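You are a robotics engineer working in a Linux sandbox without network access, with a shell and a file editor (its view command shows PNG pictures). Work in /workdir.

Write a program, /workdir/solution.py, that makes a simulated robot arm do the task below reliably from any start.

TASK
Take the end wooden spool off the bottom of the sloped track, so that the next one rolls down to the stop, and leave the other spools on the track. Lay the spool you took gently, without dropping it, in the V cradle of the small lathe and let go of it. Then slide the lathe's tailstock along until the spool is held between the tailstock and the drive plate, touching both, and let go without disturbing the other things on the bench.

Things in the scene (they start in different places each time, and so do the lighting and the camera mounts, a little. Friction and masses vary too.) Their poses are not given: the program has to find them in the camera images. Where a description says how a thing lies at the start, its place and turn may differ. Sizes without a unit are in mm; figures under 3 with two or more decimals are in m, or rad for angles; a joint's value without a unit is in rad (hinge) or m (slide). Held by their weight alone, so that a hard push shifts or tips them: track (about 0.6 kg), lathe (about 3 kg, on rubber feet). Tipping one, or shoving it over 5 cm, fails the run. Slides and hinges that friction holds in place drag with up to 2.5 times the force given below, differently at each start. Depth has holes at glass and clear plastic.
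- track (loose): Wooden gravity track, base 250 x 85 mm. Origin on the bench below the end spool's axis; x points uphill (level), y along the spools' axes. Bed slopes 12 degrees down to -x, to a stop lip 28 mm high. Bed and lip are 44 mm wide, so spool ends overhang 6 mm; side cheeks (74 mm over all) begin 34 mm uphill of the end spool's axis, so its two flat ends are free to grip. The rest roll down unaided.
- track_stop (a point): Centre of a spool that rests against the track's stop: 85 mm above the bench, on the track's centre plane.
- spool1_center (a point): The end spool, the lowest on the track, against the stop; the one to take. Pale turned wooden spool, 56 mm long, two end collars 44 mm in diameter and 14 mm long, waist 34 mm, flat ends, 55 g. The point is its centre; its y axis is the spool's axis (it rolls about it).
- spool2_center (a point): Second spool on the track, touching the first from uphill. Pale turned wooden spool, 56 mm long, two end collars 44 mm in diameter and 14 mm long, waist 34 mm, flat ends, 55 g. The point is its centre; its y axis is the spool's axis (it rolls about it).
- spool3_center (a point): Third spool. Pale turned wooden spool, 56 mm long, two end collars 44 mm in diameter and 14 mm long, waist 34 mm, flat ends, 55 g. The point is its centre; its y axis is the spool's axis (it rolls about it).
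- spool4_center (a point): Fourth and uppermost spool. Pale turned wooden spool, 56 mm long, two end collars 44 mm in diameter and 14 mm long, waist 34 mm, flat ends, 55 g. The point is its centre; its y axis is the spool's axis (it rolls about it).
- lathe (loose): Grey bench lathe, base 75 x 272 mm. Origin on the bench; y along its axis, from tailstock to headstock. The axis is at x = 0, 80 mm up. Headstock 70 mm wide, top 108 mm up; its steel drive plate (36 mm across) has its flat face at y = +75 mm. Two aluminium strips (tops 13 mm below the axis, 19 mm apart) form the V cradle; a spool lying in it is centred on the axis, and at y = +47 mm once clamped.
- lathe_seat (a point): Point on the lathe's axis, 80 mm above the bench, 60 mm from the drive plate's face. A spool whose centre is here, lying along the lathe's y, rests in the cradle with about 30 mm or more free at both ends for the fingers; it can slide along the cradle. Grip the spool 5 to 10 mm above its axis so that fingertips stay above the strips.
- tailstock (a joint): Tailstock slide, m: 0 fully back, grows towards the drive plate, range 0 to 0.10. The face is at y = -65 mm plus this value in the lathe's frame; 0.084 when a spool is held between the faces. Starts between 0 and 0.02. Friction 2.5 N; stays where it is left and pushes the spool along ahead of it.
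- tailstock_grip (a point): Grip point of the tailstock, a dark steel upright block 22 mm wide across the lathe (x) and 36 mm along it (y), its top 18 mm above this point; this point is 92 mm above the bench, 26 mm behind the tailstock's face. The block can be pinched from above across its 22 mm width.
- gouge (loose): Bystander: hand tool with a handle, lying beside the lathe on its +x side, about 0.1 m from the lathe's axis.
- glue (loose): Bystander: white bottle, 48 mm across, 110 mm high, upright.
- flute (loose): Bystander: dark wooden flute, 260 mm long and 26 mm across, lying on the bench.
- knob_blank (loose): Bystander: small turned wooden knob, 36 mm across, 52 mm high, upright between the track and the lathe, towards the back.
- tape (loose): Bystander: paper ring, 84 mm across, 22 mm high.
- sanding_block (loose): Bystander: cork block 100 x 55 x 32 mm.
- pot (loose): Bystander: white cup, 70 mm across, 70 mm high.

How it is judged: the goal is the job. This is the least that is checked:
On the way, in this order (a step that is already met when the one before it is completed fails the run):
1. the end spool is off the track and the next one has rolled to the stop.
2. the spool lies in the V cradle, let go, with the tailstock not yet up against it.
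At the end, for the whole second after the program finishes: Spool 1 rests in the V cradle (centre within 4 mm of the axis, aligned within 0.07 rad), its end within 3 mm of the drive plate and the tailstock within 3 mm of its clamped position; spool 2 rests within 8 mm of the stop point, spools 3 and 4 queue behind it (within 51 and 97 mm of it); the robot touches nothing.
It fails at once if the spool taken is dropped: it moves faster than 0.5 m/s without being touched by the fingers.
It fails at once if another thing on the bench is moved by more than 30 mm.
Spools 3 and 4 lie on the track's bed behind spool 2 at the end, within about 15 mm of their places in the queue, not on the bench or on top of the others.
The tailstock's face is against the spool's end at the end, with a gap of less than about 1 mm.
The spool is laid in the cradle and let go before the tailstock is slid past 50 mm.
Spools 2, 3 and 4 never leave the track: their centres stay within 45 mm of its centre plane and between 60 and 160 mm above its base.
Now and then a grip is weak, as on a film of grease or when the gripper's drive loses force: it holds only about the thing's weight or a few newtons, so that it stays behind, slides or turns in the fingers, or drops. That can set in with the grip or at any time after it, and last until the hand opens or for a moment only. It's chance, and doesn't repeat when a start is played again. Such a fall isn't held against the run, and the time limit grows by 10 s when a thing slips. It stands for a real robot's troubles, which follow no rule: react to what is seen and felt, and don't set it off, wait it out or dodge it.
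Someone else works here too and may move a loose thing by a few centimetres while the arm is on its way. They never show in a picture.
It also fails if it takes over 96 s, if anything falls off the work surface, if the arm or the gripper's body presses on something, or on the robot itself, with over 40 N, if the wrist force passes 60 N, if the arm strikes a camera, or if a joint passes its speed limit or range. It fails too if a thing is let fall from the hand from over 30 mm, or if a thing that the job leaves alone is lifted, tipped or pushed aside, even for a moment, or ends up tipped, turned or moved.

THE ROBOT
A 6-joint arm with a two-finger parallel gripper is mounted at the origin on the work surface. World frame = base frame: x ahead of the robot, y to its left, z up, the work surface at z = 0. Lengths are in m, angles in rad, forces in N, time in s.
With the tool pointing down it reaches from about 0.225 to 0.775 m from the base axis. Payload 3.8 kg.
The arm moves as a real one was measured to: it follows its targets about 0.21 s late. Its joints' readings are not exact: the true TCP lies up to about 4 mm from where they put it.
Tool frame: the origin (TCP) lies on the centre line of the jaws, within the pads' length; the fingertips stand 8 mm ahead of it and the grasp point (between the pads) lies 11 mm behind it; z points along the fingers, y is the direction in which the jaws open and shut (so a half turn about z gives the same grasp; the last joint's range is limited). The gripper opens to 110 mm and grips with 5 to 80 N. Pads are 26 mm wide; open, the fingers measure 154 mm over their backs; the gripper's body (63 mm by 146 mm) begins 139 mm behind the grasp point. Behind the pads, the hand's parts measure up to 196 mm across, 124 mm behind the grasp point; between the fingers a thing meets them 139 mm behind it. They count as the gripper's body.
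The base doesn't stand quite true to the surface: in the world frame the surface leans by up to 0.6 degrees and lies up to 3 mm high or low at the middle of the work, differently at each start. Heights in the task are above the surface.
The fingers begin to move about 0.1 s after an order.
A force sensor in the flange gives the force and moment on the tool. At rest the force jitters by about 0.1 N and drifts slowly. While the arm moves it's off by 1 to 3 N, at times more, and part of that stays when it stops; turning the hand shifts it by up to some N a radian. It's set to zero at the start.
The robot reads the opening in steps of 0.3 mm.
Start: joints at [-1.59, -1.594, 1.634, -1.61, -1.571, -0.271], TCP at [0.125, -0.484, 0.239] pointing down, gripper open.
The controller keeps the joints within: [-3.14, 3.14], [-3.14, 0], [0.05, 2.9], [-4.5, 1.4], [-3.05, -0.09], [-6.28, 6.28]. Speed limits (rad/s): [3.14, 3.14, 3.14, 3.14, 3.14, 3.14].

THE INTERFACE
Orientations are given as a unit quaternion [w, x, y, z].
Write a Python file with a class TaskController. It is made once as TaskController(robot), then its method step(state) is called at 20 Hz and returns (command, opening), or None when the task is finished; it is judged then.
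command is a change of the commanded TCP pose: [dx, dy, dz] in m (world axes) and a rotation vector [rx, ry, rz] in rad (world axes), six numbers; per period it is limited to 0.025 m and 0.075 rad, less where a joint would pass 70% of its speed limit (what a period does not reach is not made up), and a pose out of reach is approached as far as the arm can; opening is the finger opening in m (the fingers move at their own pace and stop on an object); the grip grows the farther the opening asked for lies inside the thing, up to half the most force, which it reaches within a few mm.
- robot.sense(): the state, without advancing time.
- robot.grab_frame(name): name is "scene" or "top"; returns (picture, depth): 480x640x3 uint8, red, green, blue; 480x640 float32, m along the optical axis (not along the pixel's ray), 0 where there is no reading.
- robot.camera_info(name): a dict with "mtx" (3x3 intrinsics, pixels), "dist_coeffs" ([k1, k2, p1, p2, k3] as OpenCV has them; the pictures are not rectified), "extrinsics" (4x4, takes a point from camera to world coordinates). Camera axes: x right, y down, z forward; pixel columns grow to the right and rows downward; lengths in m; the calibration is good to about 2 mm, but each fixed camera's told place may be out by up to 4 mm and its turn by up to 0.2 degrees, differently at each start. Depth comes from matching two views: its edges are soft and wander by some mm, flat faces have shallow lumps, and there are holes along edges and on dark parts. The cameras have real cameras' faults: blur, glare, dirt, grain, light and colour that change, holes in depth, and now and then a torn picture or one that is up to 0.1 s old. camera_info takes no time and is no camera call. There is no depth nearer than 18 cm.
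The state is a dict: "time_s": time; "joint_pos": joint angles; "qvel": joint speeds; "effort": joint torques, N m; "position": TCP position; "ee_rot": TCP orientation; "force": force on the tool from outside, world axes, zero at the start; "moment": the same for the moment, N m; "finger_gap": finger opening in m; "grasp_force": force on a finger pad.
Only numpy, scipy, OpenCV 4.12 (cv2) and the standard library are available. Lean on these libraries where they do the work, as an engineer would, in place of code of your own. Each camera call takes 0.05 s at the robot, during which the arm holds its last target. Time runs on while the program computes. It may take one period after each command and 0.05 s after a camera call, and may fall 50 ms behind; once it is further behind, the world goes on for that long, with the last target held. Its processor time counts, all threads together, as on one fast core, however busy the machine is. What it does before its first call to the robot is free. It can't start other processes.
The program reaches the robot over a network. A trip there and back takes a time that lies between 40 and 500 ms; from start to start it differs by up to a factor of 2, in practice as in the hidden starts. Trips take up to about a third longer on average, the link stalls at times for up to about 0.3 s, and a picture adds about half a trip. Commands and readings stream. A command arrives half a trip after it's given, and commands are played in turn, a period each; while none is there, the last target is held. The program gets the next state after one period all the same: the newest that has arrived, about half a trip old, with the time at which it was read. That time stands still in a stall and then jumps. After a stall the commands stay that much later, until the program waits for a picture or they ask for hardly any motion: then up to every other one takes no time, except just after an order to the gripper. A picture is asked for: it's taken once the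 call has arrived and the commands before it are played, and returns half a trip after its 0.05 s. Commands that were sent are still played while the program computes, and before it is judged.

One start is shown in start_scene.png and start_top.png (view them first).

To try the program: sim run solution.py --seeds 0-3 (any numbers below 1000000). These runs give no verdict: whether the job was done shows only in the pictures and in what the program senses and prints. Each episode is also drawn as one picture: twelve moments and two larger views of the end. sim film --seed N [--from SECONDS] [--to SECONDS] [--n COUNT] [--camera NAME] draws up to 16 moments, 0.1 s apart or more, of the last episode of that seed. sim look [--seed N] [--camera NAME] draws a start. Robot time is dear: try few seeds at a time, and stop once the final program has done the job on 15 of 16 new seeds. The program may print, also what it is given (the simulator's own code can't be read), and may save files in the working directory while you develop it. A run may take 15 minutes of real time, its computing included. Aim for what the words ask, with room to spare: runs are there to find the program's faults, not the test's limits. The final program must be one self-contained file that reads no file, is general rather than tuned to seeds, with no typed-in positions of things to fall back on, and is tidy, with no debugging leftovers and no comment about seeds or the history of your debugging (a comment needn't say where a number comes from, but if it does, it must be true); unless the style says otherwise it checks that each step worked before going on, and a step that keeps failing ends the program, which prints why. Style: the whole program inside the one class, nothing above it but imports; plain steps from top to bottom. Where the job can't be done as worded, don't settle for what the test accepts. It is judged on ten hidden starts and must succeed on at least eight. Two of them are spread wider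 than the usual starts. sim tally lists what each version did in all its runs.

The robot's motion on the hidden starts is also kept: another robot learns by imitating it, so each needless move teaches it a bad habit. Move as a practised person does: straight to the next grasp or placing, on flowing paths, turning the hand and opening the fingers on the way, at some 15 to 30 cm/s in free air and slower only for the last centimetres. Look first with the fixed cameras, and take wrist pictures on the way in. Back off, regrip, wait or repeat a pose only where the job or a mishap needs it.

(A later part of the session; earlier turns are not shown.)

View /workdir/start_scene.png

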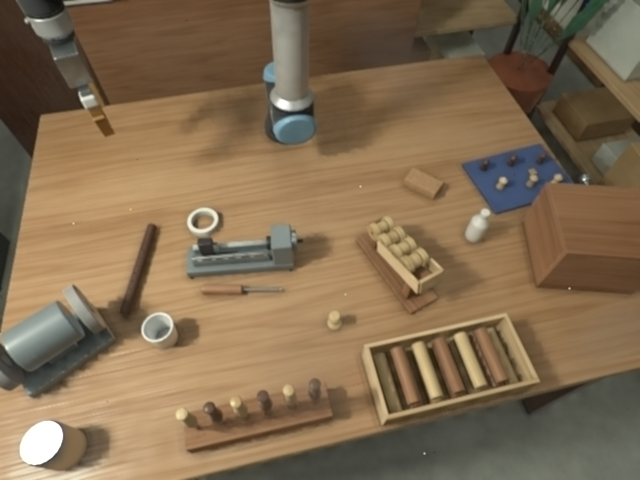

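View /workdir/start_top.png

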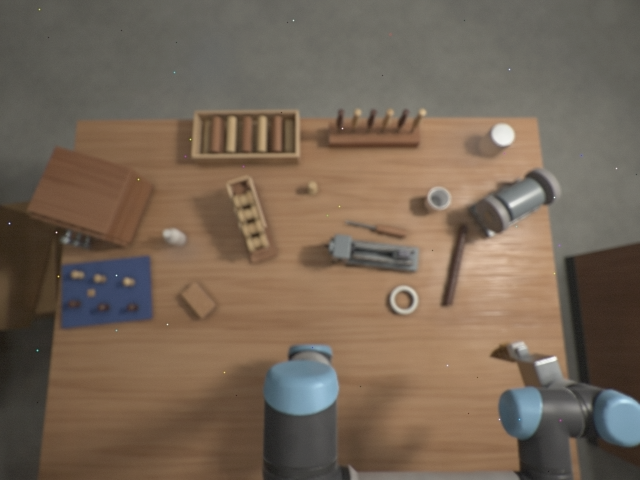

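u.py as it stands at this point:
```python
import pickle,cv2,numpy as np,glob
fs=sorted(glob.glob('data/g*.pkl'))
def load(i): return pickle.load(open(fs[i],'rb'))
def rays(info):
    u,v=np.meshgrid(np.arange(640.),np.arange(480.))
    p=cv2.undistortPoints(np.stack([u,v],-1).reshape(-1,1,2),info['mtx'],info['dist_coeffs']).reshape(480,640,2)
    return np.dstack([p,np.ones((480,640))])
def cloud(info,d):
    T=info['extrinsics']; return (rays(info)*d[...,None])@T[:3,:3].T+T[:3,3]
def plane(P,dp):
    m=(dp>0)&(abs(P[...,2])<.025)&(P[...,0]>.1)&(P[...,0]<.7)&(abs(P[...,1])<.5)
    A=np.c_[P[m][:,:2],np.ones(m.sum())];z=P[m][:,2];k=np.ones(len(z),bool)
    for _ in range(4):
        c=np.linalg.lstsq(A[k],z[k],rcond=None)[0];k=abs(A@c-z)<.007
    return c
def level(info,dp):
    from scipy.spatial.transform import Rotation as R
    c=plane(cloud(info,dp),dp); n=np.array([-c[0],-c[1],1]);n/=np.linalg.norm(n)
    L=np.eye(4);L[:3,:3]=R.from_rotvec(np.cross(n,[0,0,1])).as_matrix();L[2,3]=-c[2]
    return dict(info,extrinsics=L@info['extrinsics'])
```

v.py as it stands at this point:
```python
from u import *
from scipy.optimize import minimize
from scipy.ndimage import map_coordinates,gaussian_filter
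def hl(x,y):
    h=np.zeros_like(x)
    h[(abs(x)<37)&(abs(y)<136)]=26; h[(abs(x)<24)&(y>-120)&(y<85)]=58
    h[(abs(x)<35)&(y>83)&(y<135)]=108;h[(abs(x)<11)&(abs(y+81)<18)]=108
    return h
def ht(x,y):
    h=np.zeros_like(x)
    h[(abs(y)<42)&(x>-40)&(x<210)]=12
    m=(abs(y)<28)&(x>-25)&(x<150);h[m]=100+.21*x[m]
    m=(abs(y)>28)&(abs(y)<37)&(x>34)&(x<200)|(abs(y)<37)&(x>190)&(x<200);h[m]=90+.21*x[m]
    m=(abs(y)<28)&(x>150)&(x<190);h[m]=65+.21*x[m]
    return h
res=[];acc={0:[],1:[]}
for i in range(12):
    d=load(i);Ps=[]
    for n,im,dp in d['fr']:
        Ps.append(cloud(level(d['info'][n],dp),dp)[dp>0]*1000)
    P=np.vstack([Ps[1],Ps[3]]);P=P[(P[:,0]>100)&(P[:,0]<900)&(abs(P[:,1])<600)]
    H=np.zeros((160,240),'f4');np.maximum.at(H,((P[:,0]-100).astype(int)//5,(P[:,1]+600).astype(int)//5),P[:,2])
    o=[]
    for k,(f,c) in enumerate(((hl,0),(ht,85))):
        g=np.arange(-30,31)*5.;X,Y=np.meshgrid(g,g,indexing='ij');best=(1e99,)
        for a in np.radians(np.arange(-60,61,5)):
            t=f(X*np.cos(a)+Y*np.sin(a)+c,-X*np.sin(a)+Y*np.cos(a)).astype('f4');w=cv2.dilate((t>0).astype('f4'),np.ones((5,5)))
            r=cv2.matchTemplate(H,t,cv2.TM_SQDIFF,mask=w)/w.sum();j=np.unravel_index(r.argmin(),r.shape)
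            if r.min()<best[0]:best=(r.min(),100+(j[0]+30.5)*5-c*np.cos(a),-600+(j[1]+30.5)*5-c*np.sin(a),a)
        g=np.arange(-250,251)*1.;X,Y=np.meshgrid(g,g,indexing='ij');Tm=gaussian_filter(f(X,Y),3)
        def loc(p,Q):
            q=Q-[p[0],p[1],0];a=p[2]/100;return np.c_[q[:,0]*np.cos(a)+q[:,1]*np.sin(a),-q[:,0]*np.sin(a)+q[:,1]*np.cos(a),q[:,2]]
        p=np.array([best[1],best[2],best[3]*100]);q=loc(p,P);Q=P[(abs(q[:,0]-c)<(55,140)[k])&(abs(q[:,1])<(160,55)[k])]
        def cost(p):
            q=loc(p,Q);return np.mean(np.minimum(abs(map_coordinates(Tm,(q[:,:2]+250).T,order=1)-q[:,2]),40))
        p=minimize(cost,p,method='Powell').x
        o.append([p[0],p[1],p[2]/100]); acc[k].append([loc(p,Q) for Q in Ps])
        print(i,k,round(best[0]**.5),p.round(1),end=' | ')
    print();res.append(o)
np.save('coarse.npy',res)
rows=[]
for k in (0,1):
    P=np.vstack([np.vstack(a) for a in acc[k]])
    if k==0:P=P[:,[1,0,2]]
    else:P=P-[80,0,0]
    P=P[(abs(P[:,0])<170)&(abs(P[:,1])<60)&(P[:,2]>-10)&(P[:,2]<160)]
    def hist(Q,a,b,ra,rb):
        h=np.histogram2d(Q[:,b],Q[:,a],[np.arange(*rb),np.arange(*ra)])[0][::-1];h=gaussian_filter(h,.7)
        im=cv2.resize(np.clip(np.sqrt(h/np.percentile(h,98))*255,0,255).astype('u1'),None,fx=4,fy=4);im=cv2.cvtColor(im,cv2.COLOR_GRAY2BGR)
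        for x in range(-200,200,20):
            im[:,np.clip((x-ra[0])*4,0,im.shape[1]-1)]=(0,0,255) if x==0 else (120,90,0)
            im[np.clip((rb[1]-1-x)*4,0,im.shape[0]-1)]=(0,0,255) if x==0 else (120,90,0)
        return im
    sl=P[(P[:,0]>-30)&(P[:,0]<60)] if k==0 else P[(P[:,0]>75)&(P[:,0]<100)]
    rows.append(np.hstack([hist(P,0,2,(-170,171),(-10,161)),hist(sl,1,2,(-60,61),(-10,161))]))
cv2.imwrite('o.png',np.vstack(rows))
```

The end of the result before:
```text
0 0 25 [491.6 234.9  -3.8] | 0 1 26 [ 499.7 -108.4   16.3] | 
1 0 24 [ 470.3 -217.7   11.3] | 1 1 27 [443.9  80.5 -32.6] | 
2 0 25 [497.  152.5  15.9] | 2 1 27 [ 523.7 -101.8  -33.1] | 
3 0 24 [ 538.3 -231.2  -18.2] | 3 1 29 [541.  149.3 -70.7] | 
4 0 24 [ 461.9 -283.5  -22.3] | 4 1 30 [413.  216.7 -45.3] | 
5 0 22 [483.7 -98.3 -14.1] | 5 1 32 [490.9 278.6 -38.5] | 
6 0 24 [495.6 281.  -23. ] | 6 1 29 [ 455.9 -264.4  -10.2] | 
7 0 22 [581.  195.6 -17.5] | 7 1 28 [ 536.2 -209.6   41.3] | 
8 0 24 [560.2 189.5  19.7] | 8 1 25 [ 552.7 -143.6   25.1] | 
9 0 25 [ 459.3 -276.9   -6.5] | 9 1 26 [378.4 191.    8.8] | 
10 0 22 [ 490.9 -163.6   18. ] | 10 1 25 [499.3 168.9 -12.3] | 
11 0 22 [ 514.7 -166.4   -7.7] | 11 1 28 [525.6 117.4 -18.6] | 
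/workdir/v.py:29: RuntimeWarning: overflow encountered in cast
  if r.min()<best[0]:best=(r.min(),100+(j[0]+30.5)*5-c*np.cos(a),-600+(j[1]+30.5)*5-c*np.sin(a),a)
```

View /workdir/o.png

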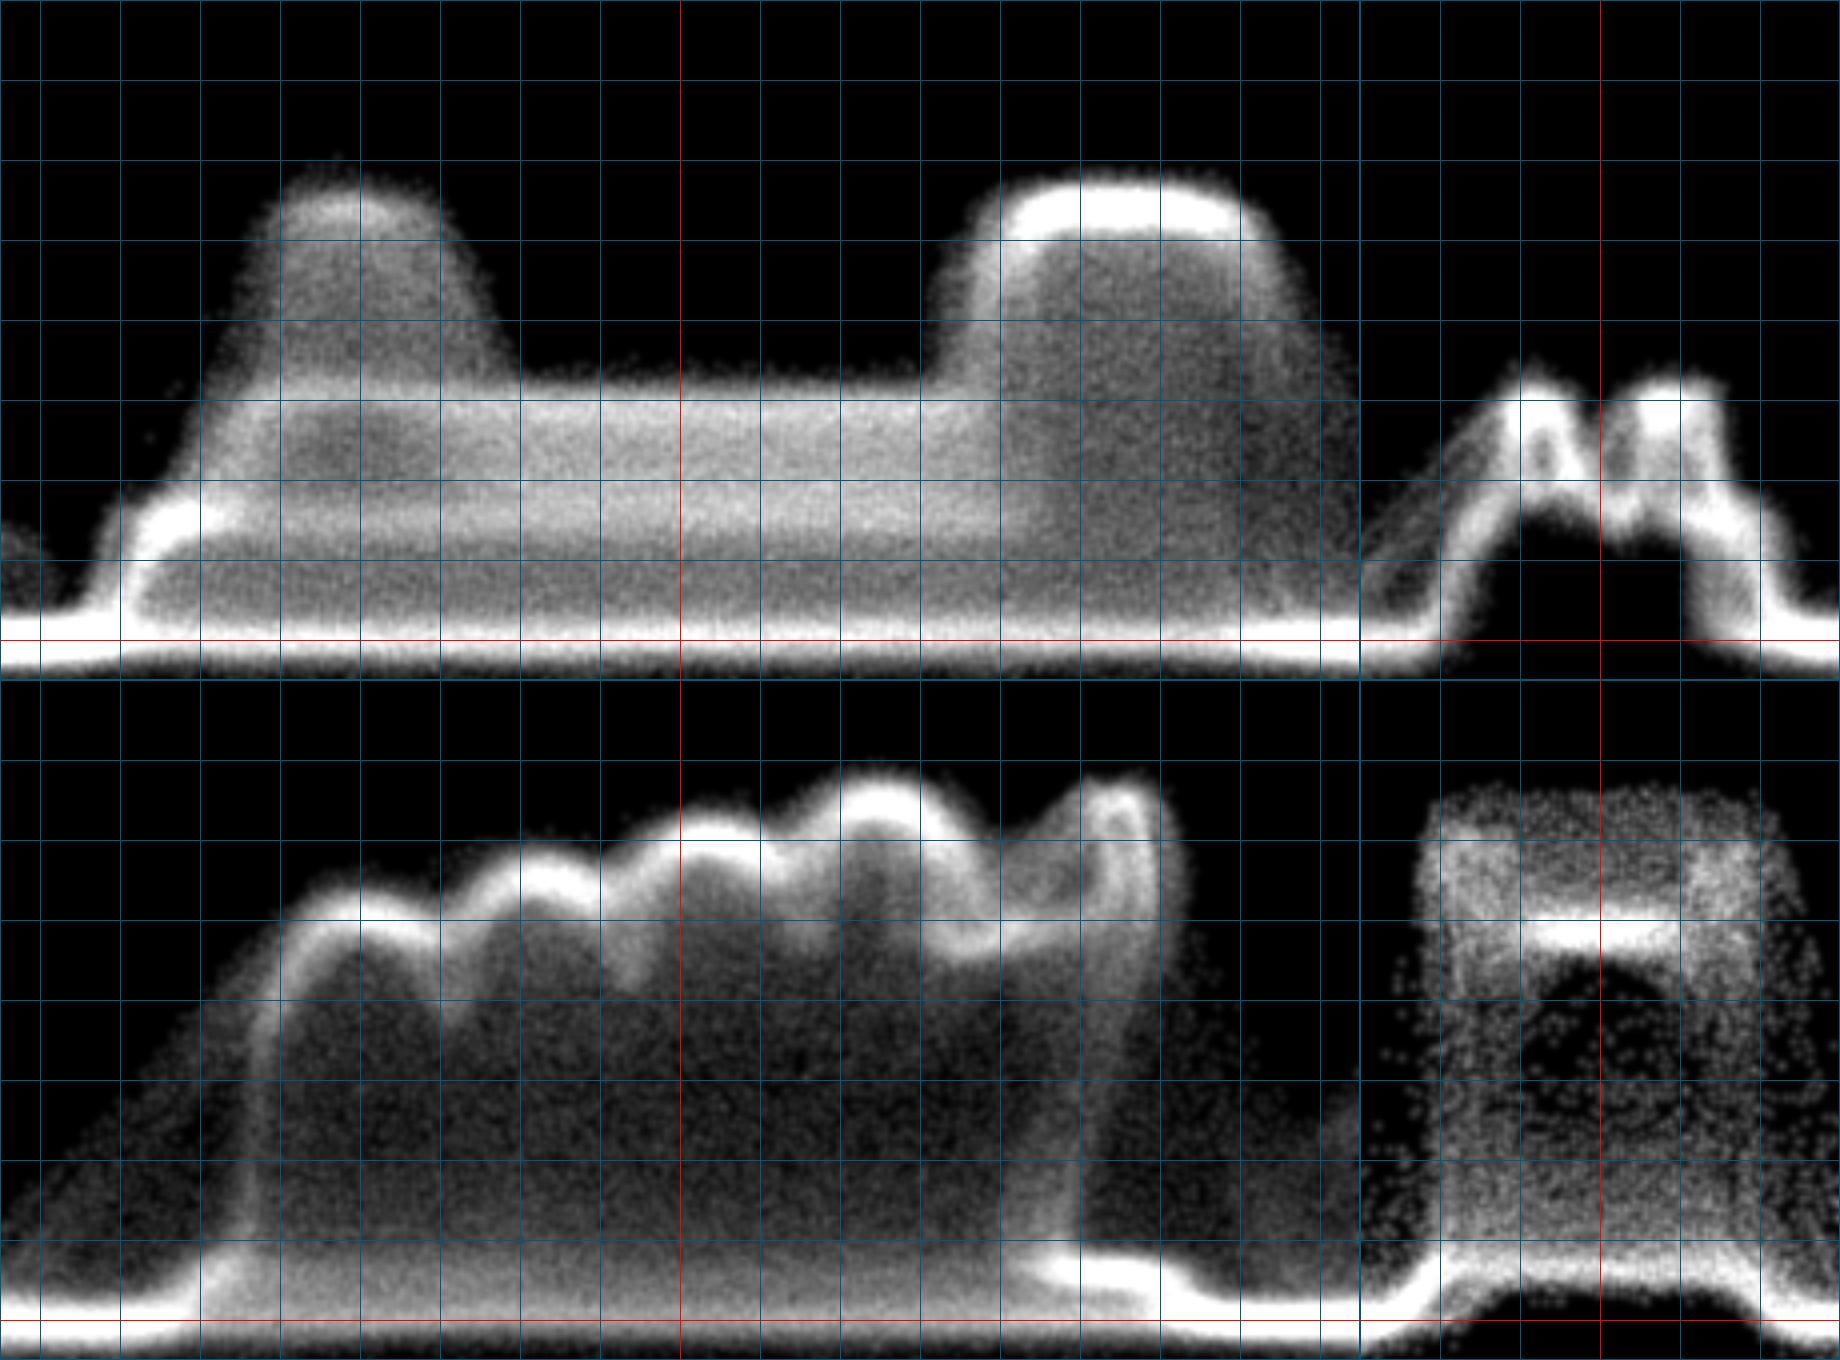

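```bash
cd /workdir; cat > per.py <<'E'
import cv2
import numpy as np
from scipy.optimize import least_squares
from scipy.spatial.transform import Rotation

class Per:
    @staticmethod
    def frame(x=0.0, y=0.0, z=0.0, yaw=0.0, pitch=0.0):
        c, s, cp, sp = np.cos(yaw), np.sin(yaw), np.cos(pitch), np.sin(pitch)
        return np.array([[c * cp, -s, c * sp, x], [s * cp, c, s * sp, y], [-sp, 0, cp, z], [0, 0, 0, 1]])

    @staticmethod
    def apply(frame, points):
        return np.asarray(points) @ frame[:3, :3].T + frame[:3, 3]

    def box(self, frame, xs, ys, zs):
        span = np.array([xs, ys, zs], float)
        return False, frame @ self.frame(*span.mean(1)), np.ptp(span, axis=1) / 2

    def disc(self, frame, radius, ys, z=0.0):
        return True, frame @ self.frame(0, (ys[0] + ys[1]) / 2, z), np.array([radius, abs(ys[1] - ys[0]) / 2, radius])

    def spool(self, frame):
        return [self.disc(frame, 22, (-28, -14)), self.disc(frame, 17, (-14, 14)), self.disc(frame, 22, (14, 28))]

    D=dict(bz0=6,bz1=30,by0=-136,by1=136,hy0=86,hy1=134,ry0=-118,rx0=13,rx1=21,rz=60,sx=19,sz=67,wr=22,wy=146,qr=12,
           tx0=-40,tx1=210,tz=12,cx0=36,cx1=197,cz0=-30,cz1=10,cy=31,ex=189,ez=10)
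    def lathe(self, x, y, yaw, slide):
        D=self.D
        at = self.frame(x, y, 0, yaw)
        return [self.box(at, (-37.5, 37.5), (D['by0'], D['by1']), (D['bz0'], D['bz1'])),
                self.box(at, (-35, 35), (D['hy0'], D['hy1']), (D['bz1'], 108)),
                self.box(at, (D['rx0'], D['rx1']), (D['ry0'], D['hy0']), (D['bz1'], D['rz'])),
                self.box(at, (-D['rx1'], -D['rx0']), (D['ry0'], D['hy0']), (D['bz1'], D['rz'])),
                self.disc(at, 18, (75, D['hy0']), 80),
                self.disc(at, D['wr'], (D['hy1'], D['wy']), 80),
                self.box(at, (-11, 11), (slide - 109, slide - 73), (40, 110))]

    def track(self, x, y, yaw, spools=4):
        D=self.D
        at = self.frame(x, y, 0, yaw)
        bed = at @ self.frame(z=85, pitch=np.radians(-12))
        parts = [self.box(at, (D['tx0'], D['tx1']), (-42.5, 42.5), (0, D['tz'])),
                 self.box(bed, (-28, D['ex']), (-22, 22), (-30, -22)),
                 self.box(bed, (D['cx0'], D['ex']), (D['cy'], 37), (D['cz0'], D['cz1'])),
                 self.box(bed, (D['cx0'], D['ex']), (-37, -D['cy']), (D['cz0'], D['cz1'])),
                 self.box(bed, (D['ex'], D['cx1']), (-37, 37), (D['cz0'], D['ez']))]
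        for i in range(spools):
            parts += self.spool(bed @ self.frame(x=44 * i))
        return parts

    @staticmethod
    def cast(parts, origins, rays, shrink=0.0):
        nearest = np.full(len(rays), np.inf, np.float32)
        rays = np.ascontiguousarray(rays.T, np.float32)
        for is_round, frame, half in parts:
            o = np.atleast_2d((origins - frame[:3, 3]) @ frame[:3, :3]).T.astype(np.float32)
            d = frame[:3, :3].T.astype(np.float32) @ rays + 1e-9
            h = (half - shrink).astype(np.float32)[:, None]
            middle, reach = -o / d, h / np.abs(d)
            enter, leave = (middle - reach).max(0), (middle + reach).min(0)
            if is_round:
                a = d[0] ** 2 + d[2] ** 2 + 1e-9
                middle = -(o[0] * d[0] + o[2] * d[2]) / a
                inside = h[0] ** 2 - (o[0] + middle * d[0]) ** 2 - (o[2] + middle * d[2]) ** 2
                reach = np.sign(inside) * np.sqrt(np.abs(inside) / a)
                enter, leave = np.maximum(enter, middle - reach), np.minimum(leave, middle + reach)
            nearest = np.where((enter < leave) & (enter < nearest), enter, nearest)
        return nearest

    def project(self, view, points):
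        p = self.apply(np.linalg.inv(view["pose"]), points)
        xy = p[:, :2] / p[:, 2:]
        r2 = (xy ** 2).sum(1, keepdims=True)
        k1, k2, _, _, k3 = view["dist"]
        xy = xy * (1 + r2 * (k1 + r2 * (k2 + r2 * k3)))
        return xy * np.diag(view["mtx"])[:2] + view["mtx"][:2, 2], p[:, 2]

    def window(self, view, parts, margin):
        signs = np.array([[x, y, z] for x in (-1, 1) for y in (-1, 1) for z in (-1, 1)])
        pixels, _ = self.project(view, np.vstack([self.apply(f, signs * h) for _, f, h in parts]))
        lo = np.clip(pixels.min(0) - margin, 0, (630, 470)).astype(int)
        hi = np.clip(pixels.max(0) + margin, lo + 9, (640, 480)).astype(int)
        return slice(lo[1], hi[1]), slice(lo[0], hi[0])

    def render(self, view, win, parts, behind=None):
        rays, eye = view["rays"][win], view["pose"][:3, 3]
        behind = -eye[2] / rays[..., 2] if behind is None else behind
        return np.minimum(self.cast(parts, eye, rays.reshape(-1, 3)).reshape(behind.shape), behind)

    def fit_depth(self, view, model, guess, steps, others=()):
        p, steps = np.array(guess, float), np.array(steps, float)
        win = self.window(view, model(*p), 6)
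        behind, seen = self.render(view, win, others), view["depth"][win]
        def expect(q):
            return cv2.GaussianBlur(self.render(view, win, model(*q), behind), (0, 0), 1.4)[seen > 0]
        for _ in range(4):
            now = expect(p)
            jac = np.stack([expect(p + d) - now for d in np.diag(steps)], 1)
            error = seen[seen > 0] - now
            noise = 16 + 0.5 * (jac ** 2).sum(1)
            weight = 1 / (noise + error ** 2 / 4)
            move = np.linalg.solve(jac.T * weight @ jac + np.eye(len(p)), jac.T * weight @ error)
            p += steps * move
        return p

    def outline(self, parts, eye):
        """Points on edges, as (part index, local start, local direction)."""
        out = []
        for is_round, frame, h in parts:
            points, along = [], []
            def line(middle, axis):
                n = max(1, int(h[axis] / 2))
                points.append(middle + np.outer((np.arange(n) + 0.5) / n * 2 - 1, np.eye(3)[axis] * h))
                along.append(np.tile(np.eye(3)[axis], (n, 1)))
            if is_round:
                a = np.linspace(0, 2 * np.pi, 28, endpoint=False)
                for side in (-1, 1):
                    points.append(np.c_[np.cos(a), np.full(28, side), np.sin(a)] * h)
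                    along.append(np.c_[-np.sin(a), np.zeros(28), np.cos(a)])
                    rim = np.cross((eye - frame[:3, 3]) @ frame[:3, :3], (0, 1, 0))
                    line(side * h[0] * rim / np.linalg.norm(rim), 1)
            else:
                for axis in range(3):
                    for corner in ((0, 1, 1), (0, 1, -1), (0, -1, 1), (0, -1, -1)):
                        line(np.roll(corner, axis) * h, axis)
            out.append((np.vstack(points), np.vstack(along)))
        return out

    def edge_data(self, view, model, p, steps, others=()):
        parts, eye = model(*p), view["pose"][:3, 3]
        local = self.outline(parts, eye)
        def place(solids, ahead=0.0):
            return np.vstack([self.apply(f, pts * h / h0 + ahead * along) for (_, f, h), (_, _, h0), (pts, along) in zip(solids, parts, local)])
        points = place(parts)
        pixels, depth = self.project(view, points)
        tangent = self.project(view, place(parts, 1.0))[0] - pixels
        normal = tangent[:, ::-1] * (1, -1) / (np.linalg.norm(tangent, axis=1, keepdims=True) + 1e-9)
        jac = np.stack([((self.project(view, place(model(*(p + d))))[0] - pixels) * normal).sum(1) for d in np.diag(steps)], 1)
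        u, v = np.clip(pixels.round().astype(int), 0, (639, 479)).T
        seen = view["depth"][v, u]
        keep = (self.cast(parts + list(others), eye, points - eye, 0.3) > 1 - 1e-4) & ((seen == 0) | (seen > depth - 30))
        pixels, normal, jac = pixels[keep], normal[keep], jac[keep]
        offsets = np.arange(-16, 17) / 4
        grid = (pixels[:, None] + offsets[:, None] * normal[:, None]).astype(np.float32)
        profile = cv2.remap(view["shade"], grid, None, cv2.INTER_CUBIC)
        strength = np.linalg.norm(np.gradient(profile, axis=1), axis=2)
        strength /= strength.max(1, keepdims=True) + 0.02
        return pixels, jac, offsets, strength**2

    def climb(self, jac, offsets, strength, prior=1.0):
        move = np.zeros(jac.shape[1])
        for width in np.linspace(1.0, 0.5, 40):
            apart = offsets - (jac @ move)[:, None]
            pull = strength * np.exp(-0.5 * (apart / width) ** 2)
            weight = pull.sum(1)
            move = np.linalg.solve(jac.T * weight @ jac + prior*np.eye(len(move)), jac.T @ (pull @ offsets))
        return move

    def fit_edges(self, view, model, guess, steps, others=()):
        p, steps = np.array(guess, float), np.array(steps, float)
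        _, jac, offsets, strength = self.edge_data(view, model, p, steps, others)
        return p + steps * self.climb(jac, offsets, strength)
E
cat >> u.py <<'E'
from per import Per
def mkview(info,im,dp,lev=None):
    inf=lev or level(info,dp);T=inf['extrinsics'].copy();T[:3,3]*=1000
    return dict(pose=T,mtx=info['mtx'],dist=info['dist_coeffs'],rays=(rays(info)@T[:3,:3].T).astype('f4'),depth=dp*1000,im=im,shade=np.log(cv2.GaussianBlur(im.astype('f4'),(0,0),.7)+20))
def overlay(p,v,model,q,steps,S=6,size=(150,125),others=()):
    px=p.edge_data(v,model,np.array(q,float),np.array(steps,float),others)[0]
    c=np.clip(((px.min(0)+px.max(0))/2-np.array(size)/2).astype(int),0,np.array((640,480))-size)
    im=cv2.resize(v['im'][c[1]:c[1]+size[1],c[0]:c[0]+size[0],::-1],None,fx=S,fy=S,interpolation=cv2.INTER_CUBIC)
    for a in (px-c+.5)*S-.5: cv2.circle(im,tuple(a.round().astype(int)),1,(0,0,255),-1)
    return im
E
cat > v.py <<'E'
from u import *
import time
np.set_printoptions(precision=1,suppress=True,linewidth=200)
p=Per();C=np.load('coarse.npy');ims=[];R={}
for i in range(12):
    d=load(i)
    for k in (0,1):
      o=[]
      for j in (0,2,1):
        n,im,dp=d['fr'][j];v=mkview(d['info'][n],im,dp)
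        m,g,st=((p.lathe,[*C[i,0],10],[2,2,.02,2]),(p.track,C[i,1],[2,2,.02]))[k]
        t=time.time();a=p.fit_depth(v,m,g,st);t1=time.time();b=p.fit_edges(v,m,a,st);t2=time.time()
        sc=np.array([1,1,57.3,1])[:len(a)];o.append((a*sc,b*sc));R[i,k,j]=b
        if j==0 and i in(7,9,2): ims.append(overlay(p,v,m,b,st,size=(150,110)))
      print(i,k,o[0][1],'d-e',o[0][0]-o[0][1],'rep',o[1][1]-o[0][1],'top d',o[2][0]-o[0][1],'e',o[2][1]-o[0][1],round(t1-t,3),round(t2-t1,3))
pickle.dump(R,open('R.pkl','wb'))
cv2.imwrite('o.png',np.vstack([np.hstack(ims[i:i+2]) for i in (0,2,4)]))
E
OMP_NUM_THREADS=1 python3 v.py
```

View /workdir/o.png

```text
0 0 [498.  224.2  -2.3  13.3] d-e [-2.3  2.4 -0.2  3.1] rep [-0.2 -0.1 -0.1  0.3] top d [-6.8  9.8  0.4  3.5] e [-7.4  8.2 -0.6  4. ] 0.014 0.013
0 1 [ 502.3 -114.     8.8] d-e [ 0.5 -1.5  1.3] rep [ 0.   0.1 -0.1] top d [-4.4  7.   1.1] e [-5.   6.6  1.3] 0.028 0.026
1 0 [ 464.1 -217.8    6.2    1.5] d-e [-2.9  3.1  0.1  1.7] rep [ 0.   0.1  0.  -0.2] top d [ 7.4  3.9  0.1 -3.7] e [ 8.   0.8  0.2 -4.7] 0.018 0.018
1 1 [436.1  77.2 -18.8] d-e [ 0.4  2.  -0.2] rep [ 0.1  0.1 -0.1] top d [ 9.1  2.3 -0. ] e [ 9.5  0.7 -0.9] 0.036 0.022
2 0 [496.5 153.6   8.7   6.1] d-e [-3.7  1.8  1.  -1. ] rep [-0.  -0.1  0.   0.4] top d [ 0.1 -1.5  0.2  2.8] e [ 1.7 -4.3  1.1  6.7] 0.028 0.022
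2 1 [518.6 -99.9 -18.8] d-e [ 0.3  1.6 -0.3] rep [ 0.1 -0.1  0. ] top d [ 5.8 -2.5 -0.2] e [ 5.9 -3.5 -0.2] 0.046 0.025
3 0 [ 546.5 -230.7  -10.7    3.7] d-e [-2.   1.2 -0.2 -0.8] rep [-0.1  0.1  0.  -0.1] top d [-6.6  5.1  0.7 -2.2] e [-7.   3.3  0.7 -1.5] 0.022 0.018
3 1 [543.6 141.7 -41. ] d-e [ 0.3  2.2 -0.2] rep [-0.2  0.1 -0. ] top d [-3.1  4.  -0.3] e [-5.9  2.7  0.2] 0.053 0.026
4 0 [ 462.5 -281.4  -12.8   18.8] d-e [-1.4  3.2  0.1 -4.4] rep [ 0.   0.  -0.1 -0.1] top d [-0.5 -2.8 -0.3 -5.1] e [ 0.3 -4.  -0.4 -3.5] 0.024 0.019
4 1 [411.2 215.  -24.8] d-e [ 0.8  2.5 -1. ] rep [ 0.2 -0.1 -0. ] top d [ 2.1 -1.7 -0.5] e [ 3.  -4.5  0.1] 0.052 0.025
5 0 [ 480.9 -104.8   -9.6   11.8] d-e [-2.2  4.6  0.1 -1.4] rep [ 0.1  0.1  0.  -0. ] top d [2.5 6.4 1.3 2.2] e [1.6 3.6 0.2 7.9] 0.031 0.021
5 1 [488.9 271.1 -22.6] d-e [0.  2.3 0.2] rep [ 0.  -0.1  0. ] top d [ 6.2  5.1 -0.6] e [4.2 2.9 0.2] 0.053 0.023
6 0 [496.5 273.3 -12.9  17. ] d-e [-0.9  4.6  0.1 -3. ] rep [ 1.5 -0.3  1.  -0.4] top d [-1.2  6.8 -0.3  3.6] e [-1.   5.4 -0.6  2.3] 0.022 0.017
6 1 [ 457.2 -265.1   -5.1] d-e [ 1.6  1.9 -0.7] rep [ 0.1 -0.   0. ] top d [-0.7  2.5 -0.1] e [-2.1  2.2 -1. ] 0.035 0.02
7 0 [581.5 195.6  -9.8   5.3] d-e [-2.5  2.8  0.9 -0.9] rep [ 0.1 -0.2 -0.1  0.4] top d [-0.3  2.2  0.2 -1.8] e [-0.  -0.6  0.2 -4.8] 0.014 0.011
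7 1 [ 536.5 -204.8   25. ] d-e [-0.4  0.8 -0.1] rep [0.  0.1 0. ] top d [ 2.4 -4.2  1.5] e [ 2.4 -4.8  0.1] 0.055 0.034
8 0 [553.  191.2  12.3   9.6] d-e [0.7 0.7 0.3 1.4] rep [-0.1 -0.1 -0.   0.1] top d [ 6.8 -2.3 -1.2  5.3] e [ 6.6 -3.4  0.4  4.6] 0.024 0.017
8 1 [ 547.3 -143.7   17. ] d-e [ 0.9  2.2 -0.6] rep [-0.  -0.2  0.1] top d [ 3.7  0.7 -0.9] e [ 4.3 -1.1  0. ] 0.047 0.029
9 0 [ 468.3 -277.8   -3.9   15.2] d-e [-3.2  1.2  0.8 -2.5] rep [-0.1  0.1 -0.1  0.3] top d [-8.1  1.1 -0.1 -0.8] e [-9.7 -1.  -0.6  0.9] 0.019 0.016
9 1 [385.9 189.1   5. ] d-e [-0.2  0.2  0.5] rep [ 0.2 -0.1  0. ] top d [-6.7  1.1 -0.3] e [-6.3 -2.  -0.1] 0.035 0.023
10 0 [ 498.3 -161.7    9.4   15.6] d-e [-4.6  0.8  1.5 -3.3] rep [ 0.2 -0.2 -0.   0.2] top d [-8.6 -1.9  0.8  0.2] e [-5.7 -3.7 -0.3  1.2] 0.023 0.02
10 1 [503.6 168.   -6.6] d-e [-1.4  1.7 -0.1] rep [ 0.2 -0.1 -0. ] top d [-3.5 -1.9  0.3] e [-5.3 -3.3  0.4] 0.04 0.026
11 0 [ 517.7 -168.9   -5.2   19.7] d-e [-2.7  2.1  0.2 -1.1] rep [0.2 0.1 0.  0.1] top d [-2.9  1.6  0.7 -3.3] e [-3.7  0.6  0.3 -2.2] 0.018 0.015
11 1 [526.9 118.4 -13. ] d-e [0.4 1.2 0.5] rep [ 0.3 -0.1  0. ] top d [ 0.4 -1.9  1.3] e [ 1.2 -1.2 -0.1] 0.035 0.023
```

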